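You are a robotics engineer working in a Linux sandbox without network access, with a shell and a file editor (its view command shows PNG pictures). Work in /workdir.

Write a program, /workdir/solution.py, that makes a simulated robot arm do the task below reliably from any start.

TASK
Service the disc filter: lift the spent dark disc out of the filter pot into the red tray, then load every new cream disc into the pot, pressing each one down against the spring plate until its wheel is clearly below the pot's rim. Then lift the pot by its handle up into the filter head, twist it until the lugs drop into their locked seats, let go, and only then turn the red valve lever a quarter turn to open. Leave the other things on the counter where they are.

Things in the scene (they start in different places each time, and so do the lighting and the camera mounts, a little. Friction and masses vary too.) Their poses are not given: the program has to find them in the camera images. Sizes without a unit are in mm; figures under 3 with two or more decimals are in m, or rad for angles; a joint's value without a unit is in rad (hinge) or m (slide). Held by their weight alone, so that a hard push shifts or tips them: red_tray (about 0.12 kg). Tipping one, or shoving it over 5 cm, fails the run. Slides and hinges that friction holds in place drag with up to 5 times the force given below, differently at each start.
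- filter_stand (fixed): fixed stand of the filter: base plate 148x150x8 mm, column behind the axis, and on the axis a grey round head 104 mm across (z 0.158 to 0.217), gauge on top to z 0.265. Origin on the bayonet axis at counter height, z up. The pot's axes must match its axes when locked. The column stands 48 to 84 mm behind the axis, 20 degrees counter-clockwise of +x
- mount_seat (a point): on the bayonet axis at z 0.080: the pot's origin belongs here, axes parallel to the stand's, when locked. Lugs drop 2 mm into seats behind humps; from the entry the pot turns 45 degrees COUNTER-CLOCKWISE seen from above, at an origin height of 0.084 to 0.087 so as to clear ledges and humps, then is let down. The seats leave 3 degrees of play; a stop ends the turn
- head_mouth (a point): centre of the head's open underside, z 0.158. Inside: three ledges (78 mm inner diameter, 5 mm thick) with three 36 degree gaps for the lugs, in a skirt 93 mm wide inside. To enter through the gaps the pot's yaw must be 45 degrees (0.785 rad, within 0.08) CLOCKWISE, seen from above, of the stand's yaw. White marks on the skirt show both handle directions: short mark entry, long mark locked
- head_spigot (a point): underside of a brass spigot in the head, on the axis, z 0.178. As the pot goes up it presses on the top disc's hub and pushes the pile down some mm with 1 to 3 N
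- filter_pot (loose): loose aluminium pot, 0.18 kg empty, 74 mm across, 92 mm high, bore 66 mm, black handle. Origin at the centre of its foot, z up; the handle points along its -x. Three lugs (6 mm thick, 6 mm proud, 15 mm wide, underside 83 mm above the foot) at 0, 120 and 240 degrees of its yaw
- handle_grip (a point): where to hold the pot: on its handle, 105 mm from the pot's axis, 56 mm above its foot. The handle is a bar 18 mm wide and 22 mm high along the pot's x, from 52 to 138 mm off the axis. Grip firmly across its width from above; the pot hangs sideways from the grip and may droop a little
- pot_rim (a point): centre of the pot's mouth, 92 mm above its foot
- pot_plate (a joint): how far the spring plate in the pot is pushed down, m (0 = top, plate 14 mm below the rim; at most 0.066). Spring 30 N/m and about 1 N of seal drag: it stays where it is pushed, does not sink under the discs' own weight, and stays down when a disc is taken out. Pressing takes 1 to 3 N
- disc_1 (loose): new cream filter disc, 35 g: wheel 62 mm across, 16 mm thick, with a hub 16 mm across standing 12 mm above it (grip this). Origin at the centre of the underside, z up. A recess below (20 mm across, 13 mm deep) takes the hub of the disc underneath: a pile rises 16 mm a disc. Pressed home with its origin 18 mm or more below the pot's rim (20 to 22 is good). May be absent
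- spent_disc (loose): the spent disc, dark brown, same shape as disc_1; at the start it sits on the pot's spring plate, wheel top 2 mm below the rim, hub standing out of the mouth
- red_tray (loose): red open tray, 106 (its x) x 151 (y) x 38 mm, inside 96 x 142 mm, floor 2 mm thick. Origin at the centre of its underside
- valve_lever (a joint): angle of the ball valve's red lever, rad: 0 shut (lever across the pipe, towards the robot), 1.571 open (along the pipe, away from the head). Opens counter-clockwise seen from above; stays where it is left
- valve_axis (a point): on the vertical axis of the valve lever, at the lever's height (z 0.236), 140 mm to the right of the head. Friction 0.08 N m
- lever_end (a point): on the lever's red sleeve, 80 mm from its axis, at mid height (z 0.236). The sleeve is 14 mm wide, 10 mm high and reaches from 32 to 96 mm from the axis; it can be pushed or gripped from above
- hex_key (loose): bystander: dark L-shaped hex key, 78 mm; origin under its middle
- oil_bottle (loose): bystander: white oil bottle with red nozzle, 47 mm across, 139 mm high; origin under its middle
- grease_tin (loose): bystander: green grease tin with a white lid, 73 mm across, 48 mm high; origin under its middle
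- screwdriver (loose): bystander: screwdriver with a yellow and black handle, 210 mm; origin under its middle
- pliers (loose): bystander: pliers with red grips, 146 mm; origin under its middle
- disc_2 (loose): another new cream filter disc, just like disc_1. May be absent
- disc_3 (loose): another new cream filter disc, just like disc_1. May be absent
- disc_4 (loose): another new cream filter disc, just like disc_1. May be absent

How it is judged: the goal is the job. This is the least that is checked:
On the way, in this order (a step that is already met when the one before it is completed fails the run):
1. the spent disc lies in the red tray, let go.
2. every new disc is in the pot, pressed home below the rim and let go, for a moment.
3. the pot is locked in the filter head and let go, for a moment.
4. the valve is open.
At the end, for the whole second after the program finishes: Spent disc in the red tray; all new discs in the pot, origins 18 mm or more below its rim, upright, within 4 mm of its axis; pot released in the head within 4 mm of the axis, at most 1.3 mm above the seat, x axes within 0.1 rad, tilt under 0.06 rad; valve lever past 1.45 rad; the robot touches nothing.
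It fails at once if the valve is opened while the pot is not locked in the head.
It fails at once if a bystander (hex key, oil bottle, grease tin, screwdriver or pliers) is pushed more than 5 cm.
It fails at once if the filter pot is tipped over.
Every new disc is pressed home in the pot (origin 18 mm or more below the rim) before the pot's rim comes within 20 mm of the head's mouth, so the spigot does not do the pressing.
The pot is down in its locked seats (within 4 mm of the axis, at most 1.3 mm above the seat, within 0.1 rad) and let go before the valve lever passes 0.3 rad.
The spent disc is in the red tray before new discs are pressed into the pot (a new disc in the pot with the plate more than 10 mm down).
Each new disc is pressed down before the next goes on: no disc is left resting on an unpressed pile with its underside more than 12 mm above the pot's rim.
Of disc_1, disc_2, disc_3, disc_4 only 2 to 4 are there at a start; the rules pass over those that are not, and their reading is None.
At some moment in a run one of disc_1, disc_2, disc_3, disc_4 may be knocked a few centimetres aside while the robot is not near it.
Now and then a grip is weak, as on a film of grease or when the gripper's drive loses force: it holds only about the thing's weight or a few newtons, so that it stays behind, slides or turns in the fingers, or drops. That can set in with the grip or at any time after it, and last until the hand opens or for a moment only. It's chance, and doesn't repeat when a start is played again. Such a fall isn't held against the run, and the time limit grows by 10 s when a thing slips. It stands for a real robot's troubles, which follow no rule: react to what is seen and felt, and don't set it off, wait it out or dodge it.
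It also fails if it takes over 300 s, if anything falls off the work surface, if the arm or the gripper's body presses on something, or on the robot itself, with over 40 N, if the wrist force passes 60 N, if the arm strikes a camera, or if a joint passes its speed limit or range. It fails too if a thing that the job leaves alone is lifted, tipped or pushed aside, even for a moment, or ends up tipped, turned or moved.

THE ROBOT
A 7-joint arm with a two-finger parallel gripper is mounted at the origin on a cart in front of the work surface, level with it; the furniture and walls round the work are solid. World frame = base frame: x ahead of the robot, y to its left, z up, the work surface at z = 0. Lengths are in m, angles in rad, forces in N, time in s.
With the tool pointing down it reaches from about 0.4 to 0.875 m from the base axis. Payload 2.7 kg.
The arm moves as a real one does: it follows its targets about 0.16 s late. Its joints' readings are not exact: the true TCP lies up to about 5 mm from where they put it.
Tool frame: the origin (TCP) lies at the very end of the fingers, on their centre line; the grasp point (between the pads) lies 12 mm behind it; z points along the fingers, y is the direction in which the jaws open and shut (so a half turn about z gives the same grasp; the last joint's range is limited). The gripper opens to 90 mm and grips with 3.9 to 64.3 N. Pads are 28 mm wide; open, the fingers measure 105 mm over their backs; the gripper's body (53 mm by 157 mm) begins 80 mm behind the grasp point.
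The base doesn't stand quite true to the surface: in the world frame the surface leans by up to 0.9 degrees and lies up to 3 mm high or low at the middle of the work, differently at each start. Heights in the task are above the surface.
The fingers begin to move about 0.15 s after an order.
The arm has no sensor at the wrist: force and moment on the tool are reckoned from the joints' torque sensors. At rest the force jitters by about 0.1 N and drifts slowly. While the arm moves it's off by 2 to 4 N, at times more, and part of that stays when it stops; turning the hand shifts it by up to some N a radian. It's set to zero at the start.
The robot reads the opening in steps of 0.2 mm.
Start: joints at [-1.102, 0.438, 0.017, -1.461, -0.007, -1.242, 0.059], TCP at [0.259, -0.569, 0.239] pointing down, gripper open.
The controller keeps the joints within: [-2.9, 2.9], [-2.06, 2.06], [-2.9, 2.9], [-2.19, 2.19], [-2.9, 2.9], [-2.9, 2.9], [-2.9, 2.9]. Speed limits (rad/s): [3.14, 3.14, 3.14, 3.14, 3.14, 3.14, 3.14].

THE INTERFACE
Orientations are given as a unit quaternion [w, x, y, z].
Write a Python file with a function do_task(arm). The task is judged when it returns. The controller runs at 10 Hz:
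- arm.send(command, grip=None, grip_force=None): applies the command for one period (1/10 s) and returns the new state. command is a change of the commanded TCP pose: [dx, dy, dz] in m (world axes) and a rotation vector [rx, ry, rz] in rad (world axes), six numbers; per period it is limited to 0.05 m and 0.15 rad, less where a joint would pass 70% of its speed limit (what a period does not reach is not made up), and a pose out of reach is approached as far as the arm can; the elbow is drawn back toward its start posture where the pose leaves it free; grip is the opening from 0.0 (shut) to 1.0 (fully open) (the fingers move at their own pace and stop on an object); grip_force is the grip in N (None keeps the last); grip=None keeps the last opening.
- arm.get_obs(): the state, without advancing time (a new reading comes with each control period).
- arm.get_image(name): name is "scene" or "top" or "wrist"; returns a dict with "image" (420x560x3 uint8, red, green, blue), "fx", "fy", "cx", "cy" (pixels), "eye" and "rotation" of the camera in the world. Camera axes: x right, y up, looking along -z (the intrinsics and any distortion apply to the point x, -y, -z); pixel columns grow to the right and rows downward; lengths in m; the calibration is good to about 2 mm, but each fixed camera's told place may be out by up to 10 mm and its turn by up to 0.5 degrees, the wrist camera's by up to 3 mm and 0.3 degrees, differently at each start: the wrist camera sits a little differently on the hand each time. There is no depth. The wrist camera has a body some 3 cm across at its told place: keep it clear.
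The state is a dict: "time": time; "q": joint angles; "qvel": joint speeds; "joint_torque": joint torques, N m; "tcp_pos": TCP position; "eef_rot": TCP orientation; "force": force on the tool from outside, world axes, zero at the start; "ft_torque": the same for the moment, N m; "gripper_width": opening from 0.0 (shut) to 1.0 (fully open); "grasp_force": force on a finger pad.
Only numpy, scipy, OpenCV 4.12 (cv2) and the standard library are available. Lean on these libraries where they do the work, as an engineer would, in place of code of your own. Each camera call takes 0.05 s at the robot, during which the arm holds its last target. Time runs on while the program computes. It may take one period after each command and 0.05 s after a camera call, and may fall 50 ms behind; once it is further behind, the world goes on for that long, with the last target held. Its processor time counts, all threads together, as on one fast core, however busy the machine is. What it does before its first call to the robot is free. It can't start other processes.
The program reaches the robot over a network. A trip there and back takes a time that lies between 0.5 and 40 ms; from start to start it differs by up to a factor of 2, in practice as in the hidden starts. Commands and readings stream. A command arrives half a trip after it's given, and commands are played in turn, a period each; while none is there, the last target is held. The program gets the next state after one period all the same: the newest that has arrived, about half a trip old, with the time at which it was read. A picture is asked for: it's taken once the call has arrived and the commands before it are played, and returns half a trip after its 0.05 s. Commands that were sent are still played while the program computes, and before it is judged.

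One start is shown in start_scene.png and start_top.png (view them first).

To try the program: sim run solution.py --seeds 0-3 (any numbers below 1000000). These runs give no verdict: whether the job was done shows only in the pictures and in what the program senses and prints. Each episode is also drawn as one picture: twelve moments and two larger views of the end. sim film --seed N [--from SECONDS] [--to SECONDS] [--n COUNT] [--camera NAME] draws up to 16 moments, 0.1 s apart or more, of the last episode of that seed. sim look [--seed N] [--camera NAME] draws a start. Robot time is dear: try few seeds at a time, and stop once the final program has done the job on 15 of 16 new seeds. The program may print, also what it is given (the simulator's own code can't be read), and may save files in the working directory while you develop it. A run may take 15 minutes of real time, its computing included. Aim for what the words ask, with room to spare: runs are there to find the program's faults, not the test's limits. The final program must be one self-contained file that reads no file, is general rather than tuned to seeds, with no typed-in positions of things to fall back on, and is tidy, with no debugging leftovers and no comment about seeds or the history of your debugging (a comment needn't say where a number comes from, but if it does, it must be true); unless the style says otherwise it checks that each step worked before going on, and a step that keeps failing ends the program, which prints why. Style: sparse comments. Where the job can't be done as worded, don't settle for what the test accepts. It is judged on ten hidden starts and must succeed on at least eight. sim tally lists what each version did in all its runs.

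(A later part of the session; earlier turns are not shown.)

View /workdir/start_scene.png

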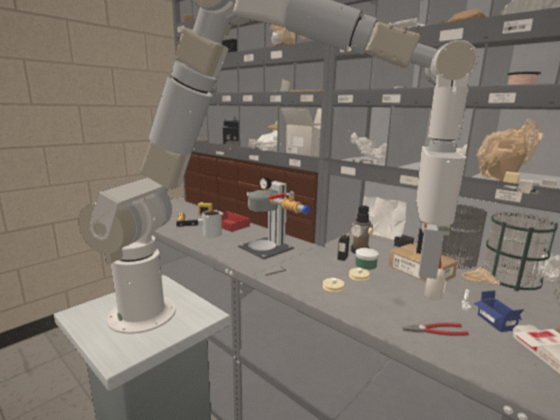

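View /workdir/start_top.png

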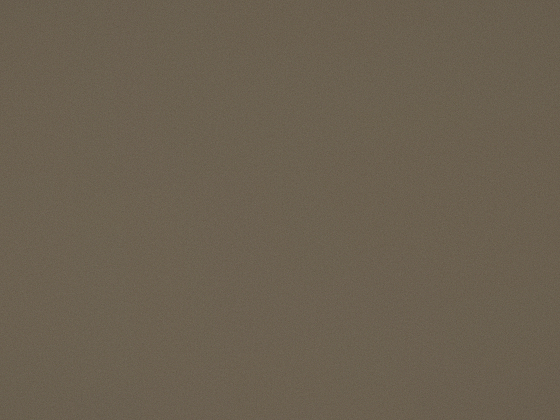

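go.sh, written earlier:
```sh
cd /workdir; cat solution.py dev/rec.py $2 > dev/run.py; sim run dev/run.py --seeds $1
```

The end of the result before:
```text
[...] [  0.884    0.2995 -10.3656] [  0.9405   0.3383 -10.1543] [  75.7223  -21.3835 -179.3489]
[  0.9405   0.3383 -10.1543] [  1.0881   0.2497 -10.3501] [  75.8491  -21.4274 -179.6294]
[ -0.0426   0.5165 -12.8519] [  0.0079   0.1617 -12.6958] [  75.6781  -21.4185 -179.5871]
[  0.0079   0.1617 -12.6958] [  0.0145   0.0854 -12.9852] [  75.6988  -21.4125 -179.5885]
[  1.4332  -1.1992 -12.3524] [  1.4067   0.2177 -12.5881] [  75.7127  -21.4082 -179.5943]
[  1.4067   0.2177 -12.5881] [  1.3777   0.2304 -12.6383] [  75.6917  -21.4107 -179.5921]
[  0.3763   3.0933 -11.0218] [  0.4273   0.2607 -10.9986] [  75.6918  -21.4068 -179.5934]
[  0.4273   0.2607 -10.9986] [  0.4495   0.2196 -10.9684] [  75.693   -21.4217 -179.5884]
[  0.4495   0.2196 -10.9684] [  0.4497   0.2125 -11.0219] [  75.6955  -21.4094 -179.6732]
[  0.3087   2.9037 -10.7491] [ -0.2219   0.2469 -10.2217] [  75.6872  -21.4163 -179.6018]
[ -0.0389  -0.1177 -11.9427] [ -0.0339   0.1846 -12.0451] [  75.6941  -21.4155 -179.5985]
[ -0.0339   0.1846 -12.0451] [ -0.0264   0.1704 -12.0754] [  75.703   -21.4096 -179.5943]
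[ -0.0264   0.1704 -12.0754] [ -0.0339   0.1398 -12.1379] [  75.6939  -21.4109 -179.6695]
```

```bash
cd /workdir; cat > dev/trk.py <<'E'
import sys;sys.path[:0]=['/workdir/dev','/workdir']
from an import *
for k in sys.argv[1:]:
    L=load(k);S=L['steps'];T=np.array([s[2]['time'] for s in S]);E=[]
    for sh,o in L['ims'][1:]:
        i=np.searchsorted(T,o['time']);t,p,_,tr=S[i];e=difference(p,t)-tr;E.append(np.r_[e[:3],t[:3,:3].T@e[3:]])
    E=np.array(E)*1e3;print(k,'first 11 median',np.median(E[:11],0).round(2),'all',np.median(E,0).round(2),'p80',np.percentile(abs(E-np.median(E,0)),80,axis=0).round(2))
    E=[]
    for a,b,ok,kw in L['feels']:
        if ok and kw['speed']<.021 and b-a>25:
            t,p,_,tr=S[b-1];e=difference(p,t)-S[b-3][3];print('   end of feel',(np.r_[e[:3],t[:3,:3].T@e[3:]]*1e3).round(1))
    print('   step0',(difference(S[0][1],S[0][0])*1e3).round(2))
E
python3 dev/trk.py 10 4310 5517
```

```text
10 first 11 median [ 0.15 -0.21  1.13 -0.03  2.11 -0.37] all [ 0.17 -0.22  0.91 -0.03  1.66 -0.1 ] p80 [0.79 1.3  0.93 1.36 2.39 1.05]
   end of feel [ 0.3 -0.3  1.1 -0.1  1.9 -0. ]
   end of feel [ 0.3 -0.3  1.  -0.1  1.9  0. ]
   end of feel [ 0.3 -0.3  1.  -0.1  1.9  0. ]
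   end of feel [ 0.3 -0.3  1.  -0.1  1.9 -0. ]
   end of feel [ 0.1 -0.3  0.8 -0.3  1.5  0.1]
   step0 [ 0. -0.  0. -0. -0.  0.]
4310 first 11 median [-0.02  0.27  0.97 -0.38  3.16 -0.38] all [ 0.26 -0.31  0.83 -0.13  1.62  0.08] p80 [0.59 1.07 0.82 1.21 1.65 1.92]
   end of feel [ 0.  -0.2  0.7 -0.3  1.1  0.4]
   step0 [ 0. -0.  0. -0.  0.  0.]
5517 first 11 median [-0.03  0.34  0.97  0.01  1.64 -0.51] all [ 0.07 -0.16  0.89  0.01  1.36 -0.04] p80 [0.82 1.19 0.75 1.43 1.72 1.68]
   end of feel [ 0.2 -0.3  0.8 -0.   1.7 -0.2]
   step0 [ 0.  0.  0.  0. -0. -0.]
```

```bash
cd /workdir; python3 - <<'E'
import sys;sys.path[:0]=['/workdir/dev','/workdir']
from an import *
for k in (10,4310,5517):
    L=load(k);q=L['ims'][0][1]['q'];a=tool_pose(np.array([-1.102,0.438,0.017,-1.461,-0.007,-1.242,0.059]),np.zeros(11));b=tool_pose(q,np.zeros(11))
    e=difference(a,b);print(q,e[:3]*1e3,b[:3,:3].T@e[3:]*1e3)
E
```

```text
[-1.1019  0.4393  0.0166 -1.4623 -0.0073 -1.2418  0.0585] [ 0.5208 -0.3924  1.2904] [0.5612 2.3233 0.2893]
[-1.1019  0.4393  0.0166 -1.4622 -0.0073 -1.2418  0.0585] [ 0.5253 -0.3846  1.269 ] [0.5641 2.2823 0.2794]
[-1.1019  0.4393  0.0166 -1.4622 -0.0073 -1.2418  0.0585] [ 0.5002 -0.3948  1.2675] [0.5506 2.2795 0.3151]
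```

```bash
cd /workdir; python3 - <<'E'
import sys;sys.path[:0]=['/workdir/dev']
from ed import Ed
a=open('/workdir/solution.py').read()
def between(x,y): return a[a.index(x):a.index(y)]
with Ed() as rep:
    rep('''# Expected size of''','''# The arm starts a little sagged: shift and turn from its first reading to its target, tool axes.
START_SAG = (0.0004, -0.0001, -0.001), (0, 0.0019, 0)
# Expected size of''')
    rep('''        self.target = self.command = self.pose
        self.trim = np.zeros(6)
''','''        self.target = self.command = self.pose @ frame(*START_SAG)
''')
    rep('''    @property
    def gap''','''    @property
    def misreading(self):
        return difference(tool_pose(self.obs["q"], 0 * self.calibration), self.pose)

    @property
    def gap''')
    rep('''        misreading = difference(tool_pose(self.obs["q"], 0 * self.calibration), self.pose)
        command = displaced(target, misreading + self.trim)
''','''        command = displaced(target, self.misreading)
''')
    rep('''-difference(tool_pose(robot.obs["q"], 0 * calibration), robot.pose))''','-robot.misreading)')
    rep(between("    def follow(","    def open("),'''    def follow(self, path, limit):
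        """Plays a path; stops and returns False if the force changes by more than `limit`."""
        force = self.obs["force"]
        for target in path:
            self.step(target)
            if norm(self.obs["force"] - force) > limit:
                for _ in range(3):
                    self.step(self.pose)
                return False
        return True

    def move(self, *poses, speed=0.25, turn_rate=1.0):
        self.run(smooth_path([self.target, *poses], speed, turn_rate, 6))

    def run(self, path):
        if not self.follow(path, 28):
            raise Failure("the hand ran into something")

    def feel(self, *poses, speed, limit):
        """Slow move that may meet something; True if it got to its end."""
        path = smooth_path([self.target, *poses], speed, 0.5, 5)
        return self.follow([*path, path[-1], path[-1]], limit)

    def settle(self, tolerance=np.inf):
        """Waits for rest and, given a tolerance, for the elbow and any sticking joint to catch up."""
        for count in range(25):
            before = self.pose
            self.step(self.target)
            motion, error = difference(self.pose, before), difference(self.target, self.pose)
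            if count < 2 or norm(motion[:3]) > min(0.0008, tolerance / 2) or norm(motion[3:]) > 0.003:
                continue
            if norm(error[:3]) > 0.006 or norm(error[3:]) > 0.025:
                # The controller has dropped part of a command.
                self.command = displaced(self.pose, self.misreading)
            elif norm(error[:3]) < tolerance and (np.isinf(tolerance) or abs(self.obs["qvel"]).max() < 0.045):
                return

''')
    rep(between("        # The joints stick and the hand","        except Slip:\n            if robot.pose"),'''        robot.move(disc_at(0.04), speed=0.15)
        robot.move(disc_at(0.014), speed=0.05)
        robot.settle(0.0006)
        try:
            robot.feel(disc_at(-PRESS_DEPTH), speed=0.018, limit=10)
''')
    rep(between("            robot.move(self.in_head(UNDER_HEAD_Z, ENTRY_YAW) @ to_tool, speed=0.08)","            if not (entered"),'''            # A joint sticks when it reverses, so the rise begins, and pauses, well below the ledges.
            robot.move(self.in_head(UNDER_HEAD_Z, ENTRY_YAW) @ to_tool, speed=0.06)
            robot.move(self.in_head(UNDER_HEAD_Z + 0.013, ENTRY_YAW) @ to_tool, speed=0.025)
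            robot.settle(0.0006)
            entered = robot.feel(self.in_head(TURN_Z, ENTRY_YAW) @ to_tool, speed=0.016, limit=12)
''')
    rep("        mouth = apply(inv(to_tool), POT_MOUTH)\n","")
    rep("limit=22, focus=mouth)","limit=22)")
    rep("limit=8, focus=mouth)","limit=8)")
    rep(", focus=(0.075, 0, 0))",")")
    rep("POT_MOUTH = np.array([0, 0, RIM])\n","")
    rep("apply(self.pot, POT_MOUTH)","apply(self.pot, (0, 0, RIM))")
    rep('''        robot.settle(0.0006)
        if not robot.feel(grasp, speed=0.025, limit=12):
            raise Failure("the fingers do not get down round the handle")
        robot.settle(0.0005)
        robot.grip(0.018, 64, least=20)
        return inv(self.pot) @ robot.pose
''','''        if not robot.feel(grasp, speed=0.025, limit=12):
            raise Failure("the fingers do not get down round the handle")
        robot.settle(0.001)
        robot.grip(0.018, 64, least=20)
        to_tool = inv(self.pot) @ robot.pose
        to_tool[1, 3] = 0       # the jaws centre the handle
        return to_tool
''')
    rep("robot.move(raised(grasp, 0.012), speed=0.1)","robot.move(raised(grasp, 0.028), speed=0.1)")
    rep("robot.settle(0.0008)\n        if not robot.feel(grasp, speed=0.022","robot.settle(0.0012)\n        if not robot.feel(grasp, speed=0.022")
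    rep("robot.settle(0.001)\n        if not robot.feel(on_lever","robot.settle(0.0015)\n        if not robot.feel(on_lever")
    rep("            robot.settle(0.0006)\n            robot.feel(self.over_pot","            robot.settle(0.001)\n            robot.feel(self.over_pot")
E
sed -i 's/s.trim.copy()/np.zeros(6)/' dev/rec.py
python3 - <<'E'
s=open('/workdir/dev/an.py').read()
s=s.replace("fo=kw.get('focus',(0,0,0))","fo=(0.103,0,-0.06) if kw['limit'] in (22,8) else (.075,0,0) if kw['limit']==25 else (0,0,0)")
open('/workdir/dev/an.py','w').write(s)
E
time bash dev/go.sh 1,2 | tee dev/out.txt; python3 dev/an.py $(grep -oP 'log \K\d+' dev/out.txt)
```

```text
seed 1: ran (102.9 s, 2.31 s of it while the program computed)
  peaks (forces smoothed over 0.04 s; joint_speed as a share of its limit): {'wrist_N': 40.63, 'joint_speed': 0.64}
  printed:
     10.0 s  find the things: done
     25.1 s  calibrate: done
     38.3 s  take out the spent disc: done
             disc 21.8 mm below the rim, 0.6 mm off the axis
     63.4 s  load disc 1 of 4: done
     71.8 s  load disc 2 of 4: the hand ran into something
     80.7 s  load disc 2 of 4: the hand ran into something
     89.0 s  load disc 2 of 4: the hand ran into something
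    100.3 s  load disc 2 of 4: the hand ran into something
    Stopped, could not load disc 2 of 4: the hand ran into something
    log 4310
seed 2: ran (134.53 s, 2.32 s of it while the program computed)
  peaks (forces smoothed over 0.04 s; joint_speed as a share of its limit): {'wrist_N': 14.61, 'joint_speed': 0.67}
  printed:
     10.0 s  find the things: done
     25.6 s  calibrate: done
     38.9 s  take out the spent disc: done
             disc 22.0 mm below the rim, 0.8 mm off the axis
     63.5 s  load disc 1 of 2: done
             disc 21.7 mm below the rim, 0.7 mm off the axis
     88.0 s  load disc 2 of 2: done
             pot 0.2 mm above its seat, turned 0.000 rad from it
    118.5 s  lock the pot: done
             lever at 1.56 rad
    133.1 s  open the valve: done
    log 5517
seed 1 drawn, picture: /workdir/pics/film_11_1.png
seed 2 drawn, picture: /workdir/pics/film_11_2.png
2 run
== 4310 cal [ 2.8 -1.   0.1  0.8 -0.3  3.   1.1 -2.4 -0.1  2.   4.3] stand [505.28  28.99   0.61  -0.94   7.83  -0.03] tray [580.7  328.26   1.61] bottles []
 q [('mode', 0.89)]
 survey [('stan', 0.41), ('stan', 0.84), ('stan', 0.41), ('stan', 0.85), ('pot_', 0.08), ('pot_', 0.1), ('pot_', 0.84), ('pot_', 0.84), ('pot_', 0.57), ('pot_', 0.13), ('pot_', 0.22), ('pot_', 0.2), ('pot_', 0.84), ('pot_', 0.2), ('pot_', 0.2), ('pot_', 0.18), ('pot_', 0.19), ('pot_', 0.3), ('pot_', 0.18), ('pot_', 0.18), ('pot_', 0.24), ('pot_', 0.25), ('mode', 1.0), ('mode', 1.0), ('mode', 1.0), ('mode', 1.0), ('mode', 1.0), ('mode', 1.0), ('mode', 1.0)]
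  31s True F4 lat0.4/0.1 | 36s True F2 lat0.6/0.5 | 47s True F3 lat1.4/1.2 | 57s True F3 lat2.8/0.1
  |q|max [1.1  0.71 0.4  2.17 0.43 1.39 2.22]
== 5517 cal [ 0.6 -1.9 -0.9 -0.3 -2.6 -1.6  1.9 -2.4 -0.1  2.   4.3] stand [518.11  -1.98   0.14  10.51  -6.84   0.07] tray [582.23 390.54   1.6 ] bottles [[0.604, -0.513]]
 q [('hand', 0.89)]
 survey [('stan', 0.93), ('stan', 0.35), ('stan', 0.93), ('stan', 0.36), ('stan', 0.13), ('stan', 0.2), ('pot_', 0.07), ('pot_', 0.15), ('pot_', 0.14), ('pot_', 0.12), ('pot_', 0.22), ('pot_', 0.13), ('pot_', 0.57), ('pot_', 0.15), ('pot_', 0.2), ('pot_', 0.24), ('pot_', 0.17), ('pot_', 1.0), ('pot_', 0.24), ('pot_', 0.2), ('pot_', 0.25), ('pot_', 0.19), ('pot_', 0.24), ('pot_', 0.75), ('pot_', 0.24), ('pot_', 0.42), ('pot_', 0.36), ('pot_', 0.31), ('pot_', 0.21), ('mode', 1.0), ('mode', 1.0), ('mode', 1.0), ('mode', 1.0)]
  31s True F3 lat0.4/0.1 | 36s True F3 lat0.7/0.7 | 47s True F3 lat0.4/0.2 | 57s True F4 lat2.8/0.1 | 71s True F3 lat0.3/0.2 | 82s True F4 lat2.8/0.1 | 95s True F3 lat0.5/0.1 | 106s True F3 lat1.1/0.2 | 109s True F3 lat1.8/1.6 | 113s True F4 lat1.6/1.6 | 123s True F4 lat0.9/0.6 | 125s True F11 lat0.4/0.4
  |q|max [1.21 0.76 0.44 2.17 0.43 1.39 2.19]

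real	2m15.568s
user	0m0.036s
sys	0m0.004s
```

```bash
cd /workdir; python3 - <<'E'
import sys;sys.path[:0]=['/workdir/dev','/workdir']
from an import *
L=load(4310);T=np.array([s[2]['time'] for s in L['steps']])
i=np.searchsorted(T,69.5);steps(L,i,i+28);print()
a,b,_,_=L['feels'][3];steps(L,a-30,a+16)
for s in L['steps'][a-30:a+16:2]: print(s[2]['q'])
for f in L['fits'][-6:]: print(round(L['ims'][f[0]-1][1]['time'],1),f[0],f[1],f[2],show(f[4]),round(f[5],2))
vs=views(L)
print([show(b) for b in vs[1].bars('red',.112,(0,1),(0,1))])
mont([overlay(v,None,None,s=1) for v in vs[1:3]+vs[20:24]]+[np.dstack([vs[1].mask('red')*255]*3)],n=4)
E
sim film --seed 1 --from 69.5 --to 72 --n 8
```

View /workdir/m.png

```text
69.6 [ 518.5 -212.5   79.2] [ 0.3  0.7 -0.2  1.  -0.4  1.5] [-4.2  6.1  2. ] [ 0.07 -0.01  0.43] 40.0 0 [0. 0. 0.]
69.7 [ 518.5 -212.5   79.2] [ 0.5  1.4 -0.3  1.4 -0.4  2.5] [-4.   6.2  1.8] [ 0.05 -0.01  0.41] 40.0 0 [0. 0. 0.]
70.0 [ 518.5 -212.5   79.2] [ 0.5  1.7 -0.3  1.5 -0.3  2.9] [-3.6  6.7  1.6] [ 0.04 -0.01  0.39] 40.0 0 [0. 0. 0.]
70.1 [ 518.5 -212.5   79.1] [-0.   0.8 -0.3  1.2 -0.9  6.4] [-3.6  6.5  1.1] [-0.   -0.01  0.39] 39.5 0 [0. 0. 0.]
70.2 [ 518.5 -212.5   79. ] [-0.3  0.3 -0.2  3.  -4.9 27. ] [-3.1  6.6  1.1] [-0.01 -0.01  0.36] 34.7 0 [0. 0. 0.]
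70.3 [ 518.5 -212.6   78.8] [ -0.6   0.5  -0.1   7.8 -11.9  61.1] [-3.   6.9  1.9] [ 0.07 -0.02  0.36] 34.0 0 [0. 0. 0.]
70.4 [ 518.5 -212.6   78.5] [ -0.8   0.4  -0.1  12.8 -20.8 104.1] [-4.1  7.1  0.9] [-0.02  0.    0.48] 34.0 0 [0. 0. 0.]
70.5 [ 518.5 -212.6   78.1] [ -1.4   0.7  -0.3  17.8 -27.7 141.7] [-3.3  7.5  0.8] [-0.01 -0.01  0.44] 34.0 0 [0. 0. 0.]
70.6 [ 518.4 -212.6   77.6] [ -2.4   1.3  -0.7  21.3 -30.7 163.8] [-1.9  6.6  1.4] [ 0.03 -0.04  0.34] 34.0 0 [0. 0. 0.]
70.7 [ 518.4 -212.6   77.2] [ -3.5   1.8  -1.2  23.3 -30.7 172.7] [-2.9  8.4  0.2] [-0.03  0.01  0.49] 34.0 0 [0. 0. 0.]
70.8 [ 518.4 -212.6   76.7] [ -3.4   1.8  -1.2  23.6 -31.4 175.7] [-1.1  7.5  1.2] [ 0.06 -0.06  0.4 ] 34.0 0 [0. 0. 0.]
70.9 [ 518.4 -212.6   76.3] [ -3.1   1.6  -1.2  23.2 -32.3 176.6] [-0.8  7.6  0.6] [ 0.04 -0.05  0.41] 34.0 0 [0. 0. 0.]
71.0 [ 518.3 -212.6   75.8] [ -2.6   1.4  -1.3  22.2 -33.8 176.7] [-0.8  8.1  0.7] [ 0.08 -0.07  0.49] 34.0 0 [0. 0. 0.]
71.1 [ 518.3 -212.6   75.4] [ -1.8   0.9  -1.4  20.5 -36.2 176.5] [-1.   8.3  1.6] [ 0.15 -0.12  0.56] 34.0 0 [0. 0. 0.]
71.2 [ 518.3 -212.7   75. ] [ -1.3   0.6  -1.4  19.6 -37.5 176.4] [ 0.1  6.4 -0.4] [ 0.01 -0.02  0.42] 34.0 0 [0. 0. 0.]
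71.3 [ 518.3 -212.7   74.5] [ -3.4  -1.   -1.5  19.  -34.4 180.6] [-11.9  -5.8   0.1] [-1.21  0.96  1.9 ] 34.0 0 [0. 0. 0.]
71.4 [ 518.2 -212.7   74.1] [ -6.6  -6.4  -1.5  13.6 -31.2 177. ] [-13.2 -12.4  -0.8] [-1.86  1.22  2.29] 34.0 0 [0. 0. 0.]
71.5 [ 518.2 -212.7   73.6] [ -9.7 -11.6  -1.5   8.8 -27.8 175. ] [-17.6 -20.7  -1.8] [-2.68  1.65  3.03] 34.0 0 [0. 0. 0.]
71.6 [ 508.5 -224.3   72.2] [ -1.1  -4.9  -0.1 -17.2  17.1 -94.4] [ -7.1 -23.   -2.1] [-2.97  0.77  2.24] 34.0 0 [0. 0. 0.]
71.7 [ 507.5 -229.2   72.1] [ 1.2 -0.3 -0.2  0.4 -0.9 -6.7] [ 5.2 -1.4  1.1] [-0.7  -0.35  0.66] 34.0 0 [0. 0. 0.]
71.8 [ 508.6 -229.5   71.9] [-0.   0.5 -1.   3.4 -0.2  2.3] [2.2 2.1 1.6] [-0.25 -0.1   0.69] 34.0 0 [0. 0. 0.]
71.9 [ 508.6 -229.5   71.9] [ -0.9  -0.3  -1.1  -0.4   4.1 -17.6] [0.4 4.9 0.4] [-0.08 -0.05  0.66] 34.0 0 [0. 0. 0.]
72.0 [ 508.6 -229.5   71.9] [ -0.8  -0.8  -1.6  -2.5   6.7 -24.4] [0.6 3.7 0.9] [-0.2  -0.02  0.82] 34.5 0 [0. 0. 0.]
72.1 [ 508.6 -229.5   71.9] [ -0.6  -0.8  -2.6  -2.6   7.7 -26.6] [1.1 2.  1.3] [-0.29 -0.05  0.82] 39.1 0 [0. 0. 0.]
72.2 [ 508.6 -229.5   71.9] [ -0.7  -0.7  -2.7  -1.9   8.  -28.1] [1.2 2.5 2.2] [-0.23 -0.14  0.76] 39.8 0 [0. 0. 0.]
72.3 [ 508.6 -229.5   71.9] [ -0.7  -0.7  -2.7  -1.9   7.8 -28.5] [ 1.   1.9 -0.4] [-0.47 -0.22  0.75] 40.0 0 [0. 0. 0.]
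72.4 [ 508.6 -229.5   72.8] [ -0.6  -0.7  -3.4  -2.1   7.2 -28.3] [ 1.3  1.7 -1. ] [-0.53 -0.27  0.75] 40.0 0 [0. 0. 0.]
72.5 [ 508.6 -229.5   76.6] [ -0.7  -0.7  -6.9  -2.    7.1 -28.5] [ 0.7  2.3 -0.4] [-0.48 -0.25  0.79] 40.0 0 [0. 0. 0.]

53.9 [424.  248.7 146.3] [-12.4 -16.6  -1.9  -0.2  -1.6   0.9] [-1.2  6.7 -0.4] [0.16 0.03 0.53] 15.4 14 [0. 0. 0.]
54.0 [432.4 259.4 147.4] [-14.3 -18.5  -2.2  -0.6  -0.1   0.3] [-0.7  8.1  0.5] [ 0.24 -0.04  0.59] 15.4 14 [0. 0. 0.]
54.1 [439.2 268.  148.4] [-13.4 -16.9  -2.1  -0.1   0.9  -0.4] [-1.   9.2 -0.9] [0.23 0.05 0.68] 15.4 14 [0. 0. 0.]
54.2 [443.6 273.7 149. ] [-10.4 -12.5  -1.8   0.9   1.5  -0.9] [-0.9  8.2 -1.4] [0.17 0.08 0.58] 15.4 14 [0. 0. 0.]
54.3 [445.6 276.2 149.3] [-6.7 -6.7 -1.3  1.8  1.8 -0.3] [-1.1  7.6  0.1] [ 0.25 -0.01  0.52] 15.4 14 [0. 0. 0.]
54.4 [446.1 276.8 149.4] [-3.2 -2.7 -0.8  1.7  1.5 -0.6] [-0.4  7.2  0.2] [ 0.23 -0.04  0.5 ] 15.4 14 [0. 0. 0.]
54.5 [446.1 276.8 149.1] [-1.1 -0.8 -0.2  0.9  0.9 -0.5] [-1.1  7.7 -0.8] [0.19 0.05 0.57] 15.4 14 [0. 0. 0.]
54.6 [446.1 276.8 148.2] [-0.2 -0.4  0.9 -0.1  0.1 -0.7] [-0.   7.4 -1.2] [0.15 0.06 0.51] 15.4 14 [0. 0. 0.]
54.7 [446.1 276.8 146. ] [ 0.1 -0.7  2.8 -1.6 -0.3 -1.2] [ 0.5  7.4 -1.4] [0.14 0.07 0.48] 15.4 14 [0. 0. 0.]
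54.8 [446.  276.9 142.6] [-0.1 -1.4  5.2 -4.   0.7  0.5] [ 0.   7.7 -1.3] [0.16 0.06 0.52] 15.4 14 [0. 0. 0.]
54.9 [446.  276.9 138.5] [ 0.4 -1.   7.5 -3.5  0.3  0.7] [-0.1  8.9 -1.5] [0.18 0.08 0.61] 15.4 14 [0. 0. 0.]
55.0 [445.9 276.9 134.2] [ 2.   0.6  9.3 -0.2 -2.7  0.4] [ 0.2  8.9 -1.4] [0.17 0.07 0.59] 15.4 14 [0. 0. 0.]
55.1 [445.9 276.9 130.1] [ 2.7  1.3  9.7  1.5 -4.   0.2] [-0.  10.4  0.3] [ 0.3  -0.05  0.71] 15.4 14 [0. 0. 0.]
55.2 [445.8 276.9 126.8] [ 1.5  0.7  7.9  0.5 -2.   0.1] [-0.7  8.8 -0.8] [0.21 0.03 0.63] 15.4 14 [0. 0. 0.]
55.3 [445.8 276.9 124.6] [ 0.7  0.2  5.6 -0.2 -0.7  0. ] [ 0.3  8.3 -0.3] [ 0.22 -0.02  0.56] 15.4 14 [0. 0. 0.]
55.4 [445.8 276.9 123.6] [ 0.3  0.1  3.2 -0.4 -0.1  0. ] [-0.1  8.5  0.5] [ 0.25 -0.06  0.58] 15.4 14 [0. 0. 0.]
55.5 [445.8 276.9 123.4] [ 0.1 -0.   1.4 -0.4  0.1  0. ] [ 0.2  8.6 -0.3] [ 0.22 -0.01  0.56] 15.4 14 [0. 0. 0.]
55.6 [445.8 276.9 123.4] [ 0.1 -0.   0.4 -0.4  0.1  0. ] [ 0.2  9.5 -0.3] [ 0.25 -0.02  0.62] 15.4 14 [0. 0. 0.]
55.7 [445.8 276.9 123.4] [-0.  -0.1  0.  -0.3  0.1  0. ] [0.6 9.5 0.3] [ 0.28 -0.06  0.61] 15.4 14 [0. 0. 0.]
55.8 [445.8 276.9 123.4] [-0.2 -0.2 -0.2 -0.5  0.4  0. ] [-0.   9.4 -0.3] [ 0.25 -0.01  0.63] 15.4 14 [0. 0. 0.]
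55.9 [445.8 276.9 123.4] [-0.5 -0.4 -0.4 -0.7  0.8  0. ] [ 0.   9.8 -0.3] [ 0.26 -0.01  0.65] 15.4 14 [0. 0. 0.]
56.0 [445.8 276.9 123.4] [-0.8 -0.6 -0.6 -1.   1.2  0. ] [0.2 9.4 0.1] [ 0.26 -0.04  0.61] 15.4 14 [0. 0. 0.]
56.1 [445.8 276.9 123.4] [-1.  -0.7 -0.8 -1.3  1.6  0. ] [ 0.2 10.  -0.3] [ 0.27 -0.01  0.68] 15.4 14 [0. 0. 0.]
56.2 [445.8 276.9 123.4] [-1.2 -0.9 -1.  -1.6  2.   0. ] [ 0.2 10.   0.4] [ 0.31 -0.07  0.68] 15.4 14 [0. 0. 0.]
56.3 [445.8 276.9 123.4] [-1.5 -1.1 -1.1 -1.8  2.4  0. ] [-0.2 10.   0.3] [ 0.29 -0.05  0.69] 15.4 14 [0. 0. 0.]
56.4 [445.8 276.9 123.4] [-1.7 -1.2 -1.3 -2.1  2.7  0. ] [-0.  10.1 -0. ] [ 0.29 -0.04  0.68] 15.4 14 [0. 0. 0.]
56.5 [445.8 276.9 123.4] [-1.3 -1.  -1.1 -1.6  2.1 -0. ] [ 0.6  9.  -0.8] [ 0.22 -0.01  0.58] 15.4 14 [0. 0. 0.]
56.6 [445.8 276.9 123.4] [-0.6 -0.4 -0.6 -0.7  0.8  0. ] [ 0.9  8.7 -1.1] [0.19 0.02 0.54] 15.4 14 [0. 0. 0.]
56.7 [445.8 276.9 123.4] [-0.2 -0.2 -0.4 -0.3  0.2  0. ] [ 0.4  9.  -1.1] [0.2  0.03 0.58] 15.4 14 [0. 0. 0.]
56.8 [445.8 276.9 123.4] [-0.1 -0.1 -0.3 -0.1 -0.1  0. ] [ 0.1  8.4 -0.9] [0.2  0.02 0.55] 15.4 14 [0. 0. 0.]
56.9 [445.8 276.9 123.2] [ 0.  -0.  -0.1  0.  -0.2 -0. ] [-0.1  8.6 -0.6] [0.22 0.01 0.59] 15.4 14 [0. 0. 0.]
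57.0 [445.8 276.9 122.7] [ 0.1  0.   0.5  0.  -0.3 -0. ] [-0.1  8.7 -0.8] [0.21 0.04 0.6 ] 15.4 14 [0. 0. 0.]
57.1 [445.8 276.9 121.5] [-0.  -0.1  1.4 -0.2  0.1  0. ] [-0.3  8.8 -1.1] [0.19 0.05 0.61] 15.4 14 [0. 0. 0.]
57.2 [445.7 276.9 119.9] [-0.3 -0.2  2.4 -0.9  1.1  0. ] [-0.3  9.  -1. ] [0.2  0.05 0.63] 15.4 14 [0. 0. 0.]
57.3 [445.7 276.9 118.1] [ 0.4  0.2  3.2  0.  -0.2  0. ] [ 0.7  9.4 -0.7] [ 0.23 -0.01  0.6 ] 15.4 14 [0. 0. 0.]
57.4 [445.7 276.9 116.4] [ 1.   0.6  3.8  0.8 -1.4  0. ] [0.1 9.5 0.5] [ 0.28 -0.07  0.63] 15.4 14 [0. 0. 0.]
57.5 [445.7 276.9 114.6] [ 1.7  1.1  4.3  1.6 -2.5  0. ] [-0.2 10.4  0.9] [ 0.33 -0.08  0.72] 15.4 14 [0. 0. 0.]
57.6 [445.7 276.9 112.9] [ 2.4  1.6  4.7  2.4 -3.7  0. ] [0.6 9.4 0.9] [ 0.3  -0.1   0.61] 15.4 14 [0. 0. 0.]
57.7 [445.6 276.9 111.1] [ 2.   1.3  4.4  2.  -3.1  0. ] [ 1.2 10.   0.6] [ 0.3  -0.09  0.62] 15.4 14 [0. 0. 0.]
57.8 [445.6 276.9 109.4] [ 1.   0.7  3.8  0.9 -1.5 -0. ] [0.7 9.4 0.6] [ 0.29 -0.09  0.62] 15.4 14 [0. 0. 0.]
57.9 [445.6 276.9 107.6] [ 0.6  0.3  3.5  0.4 -0.8 -0. ] [-0.3  9.7  0.8] [ 0.31 -0.08  0.68] 15.4 14 [0. 0. 0.]
58.0 [445.6 276.9 105.9] [ 0.3  0.2  3.3  0.1 -0.5 -0. ] [-1.6  9.6  0.7] [ 0.29 -0.03  0.72] 15.4 14 [0. 0. 0.]
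58.1 [445.6 276.9 104.1] [ 0.2  0.1  3.2 -0.  -0.3 -0. ] [-0.5  8.2  1.2] [ 0.29 -0.11  0.58] 15.4 14 [0. 0. 0.]
58.2 [445.5 276.9 102.4] [ 0.1  0.   3.2 -0.1 -0.1 -0. ] [-0.5  9.2 -0.2] [ 0.25 -0.01  0.65] 15.4 14 [0. 0. 0.]
58.3 [445.5 276.9 100.6] [ 0.1 -0.   3.2 -0.1 -0.1 -0. ] [-0.7 10.1 -0.3] [0.27 0.01 0.72] 15.4 14 [0. 0. 0.]
58.4 [445.5 276.9  98.9] [ 0.1 -0.   3.1 -0.2 -0.  -0. ] [-0.7  8.8 -0.3] [0.22 0.01 0.63] 15.4 14 [0. 0. 0.]
[ 0.5034  0.2478  0.0894 -1.9801 -0.0187 -0.9221 -0.303 ]
[ 0.5209  0.2825  0.0886 -1.9258 -0.0187 -0.9412 -0.2861]
[ 0.5363  0.3151  0.0884 -1.8743 -0.0186 -0.9588 -0.272 ]
[ 0.5472  0.3293  0.0814 -1.8513 -0.0187 -0.9671 -0.268 ]
[ 0.5553  0.3325  0.0722 -1.8473 -0.0187 -0.9681 -0.268 ]
[ 0.5628  0.3382  0.063  -1.8472 -0.0169 -0.9639 -0.2721]
[ 0.5701  0.3487  0.0544 -1.8496 -0.0123 -0.9445 -0.2753]
[ 0.5768  0.36    0.0463 -1.8603 -0.0088 -0.926  -0.2781]
[ 0.5827  0.3674  0.039  -1.865  -0.0056 -0.9146 -0.2809]
[ 0.5881  0.3698  0.0323 -1.8655 -0.0025 -0.9115 -0.2837]
[ 0.593   0.3708  0.0261 -1.8655  0.0004 -0.9113 -0.2864]
[ 0.5976  0.3718  0.0204 -1.8655  0.003  -0.9113 -0.2888]
[ 0.6018  0.3727  0.0151 -1.8655  0.0055 -0.9113 -0.2911]
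[ 0.6057  0.3736  0.0101 -1.8643  0.0078 -0.9113 -0.2932]
[ 0.6094  0.3743  0.0055 -1.8614  0.0099 -0.9113 -0.2951]
[ 0.6128  0.375   0.0012 -1.8601  0.0119 -0.9113 -0.2969]
[ 0.616   0.3761 -0.0028 -1.8595  0.0138 -0.9113 -0.2986]
[ 0.6189  0.3792 -0.0065 -1.8595  0.0156 -0.9078 -0.3003]
[ 0.6217  0.384  -0.0099 -1.8595  0.0174 -0.9001 -0.3019]
[ 0.6242  0.3891 -0.0131 -1.8617  0.0191 -0.8922 -0.3035]
[ 0.6266  0.3943 -0.016  -1.8671  0.0208 -0.8845 -0.305 ]
[ 0.6287  0.3994 -0.0187 -1.8705  0.0224 -0.8767 -0.3065]
[ 0.6307  0.4045 -0.0212 -1.8734  0.024  -0.869  -0.3079]
63.4 20 pot_model [18, 19] [444.95 277.86   0.77   1.32  12.19  -0.54] 0.98
63.4 20 hub_model [18, 19] [445.46 277.33  70.93   1.32  12.19  -0.54] 1.0
69.7 22 model [20, 21] [ 517.93 -212.85    0.26   -5.54   10.69   -0.03] 0.89
78.5 24 model [22, 23] [ 517.9  -212.93    0.12   -5.96    9.34   -0.03] 0.94
86.8 26 model [24, 25] [ 517.91 -212.89    0.15   -3.77    9.21   -0.  ] 0.91
98.1 28 model [26, 27] [ 517.89 -212.92    0.19   -5.02    9.65   -0.04] 0.93
[array([ 422.74, -529.29,  112.  ,    0.  ,    0.  ,    2.03]), array([ 443.41, -561.51,  112.  ,    0.  ,    0.  ,    2.25]), array([ 455.53, -539.2 ,  112.  ,    0.  ,    0.  ,    2.39])]
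picture: /workdir/pics/part_0_1.png
```

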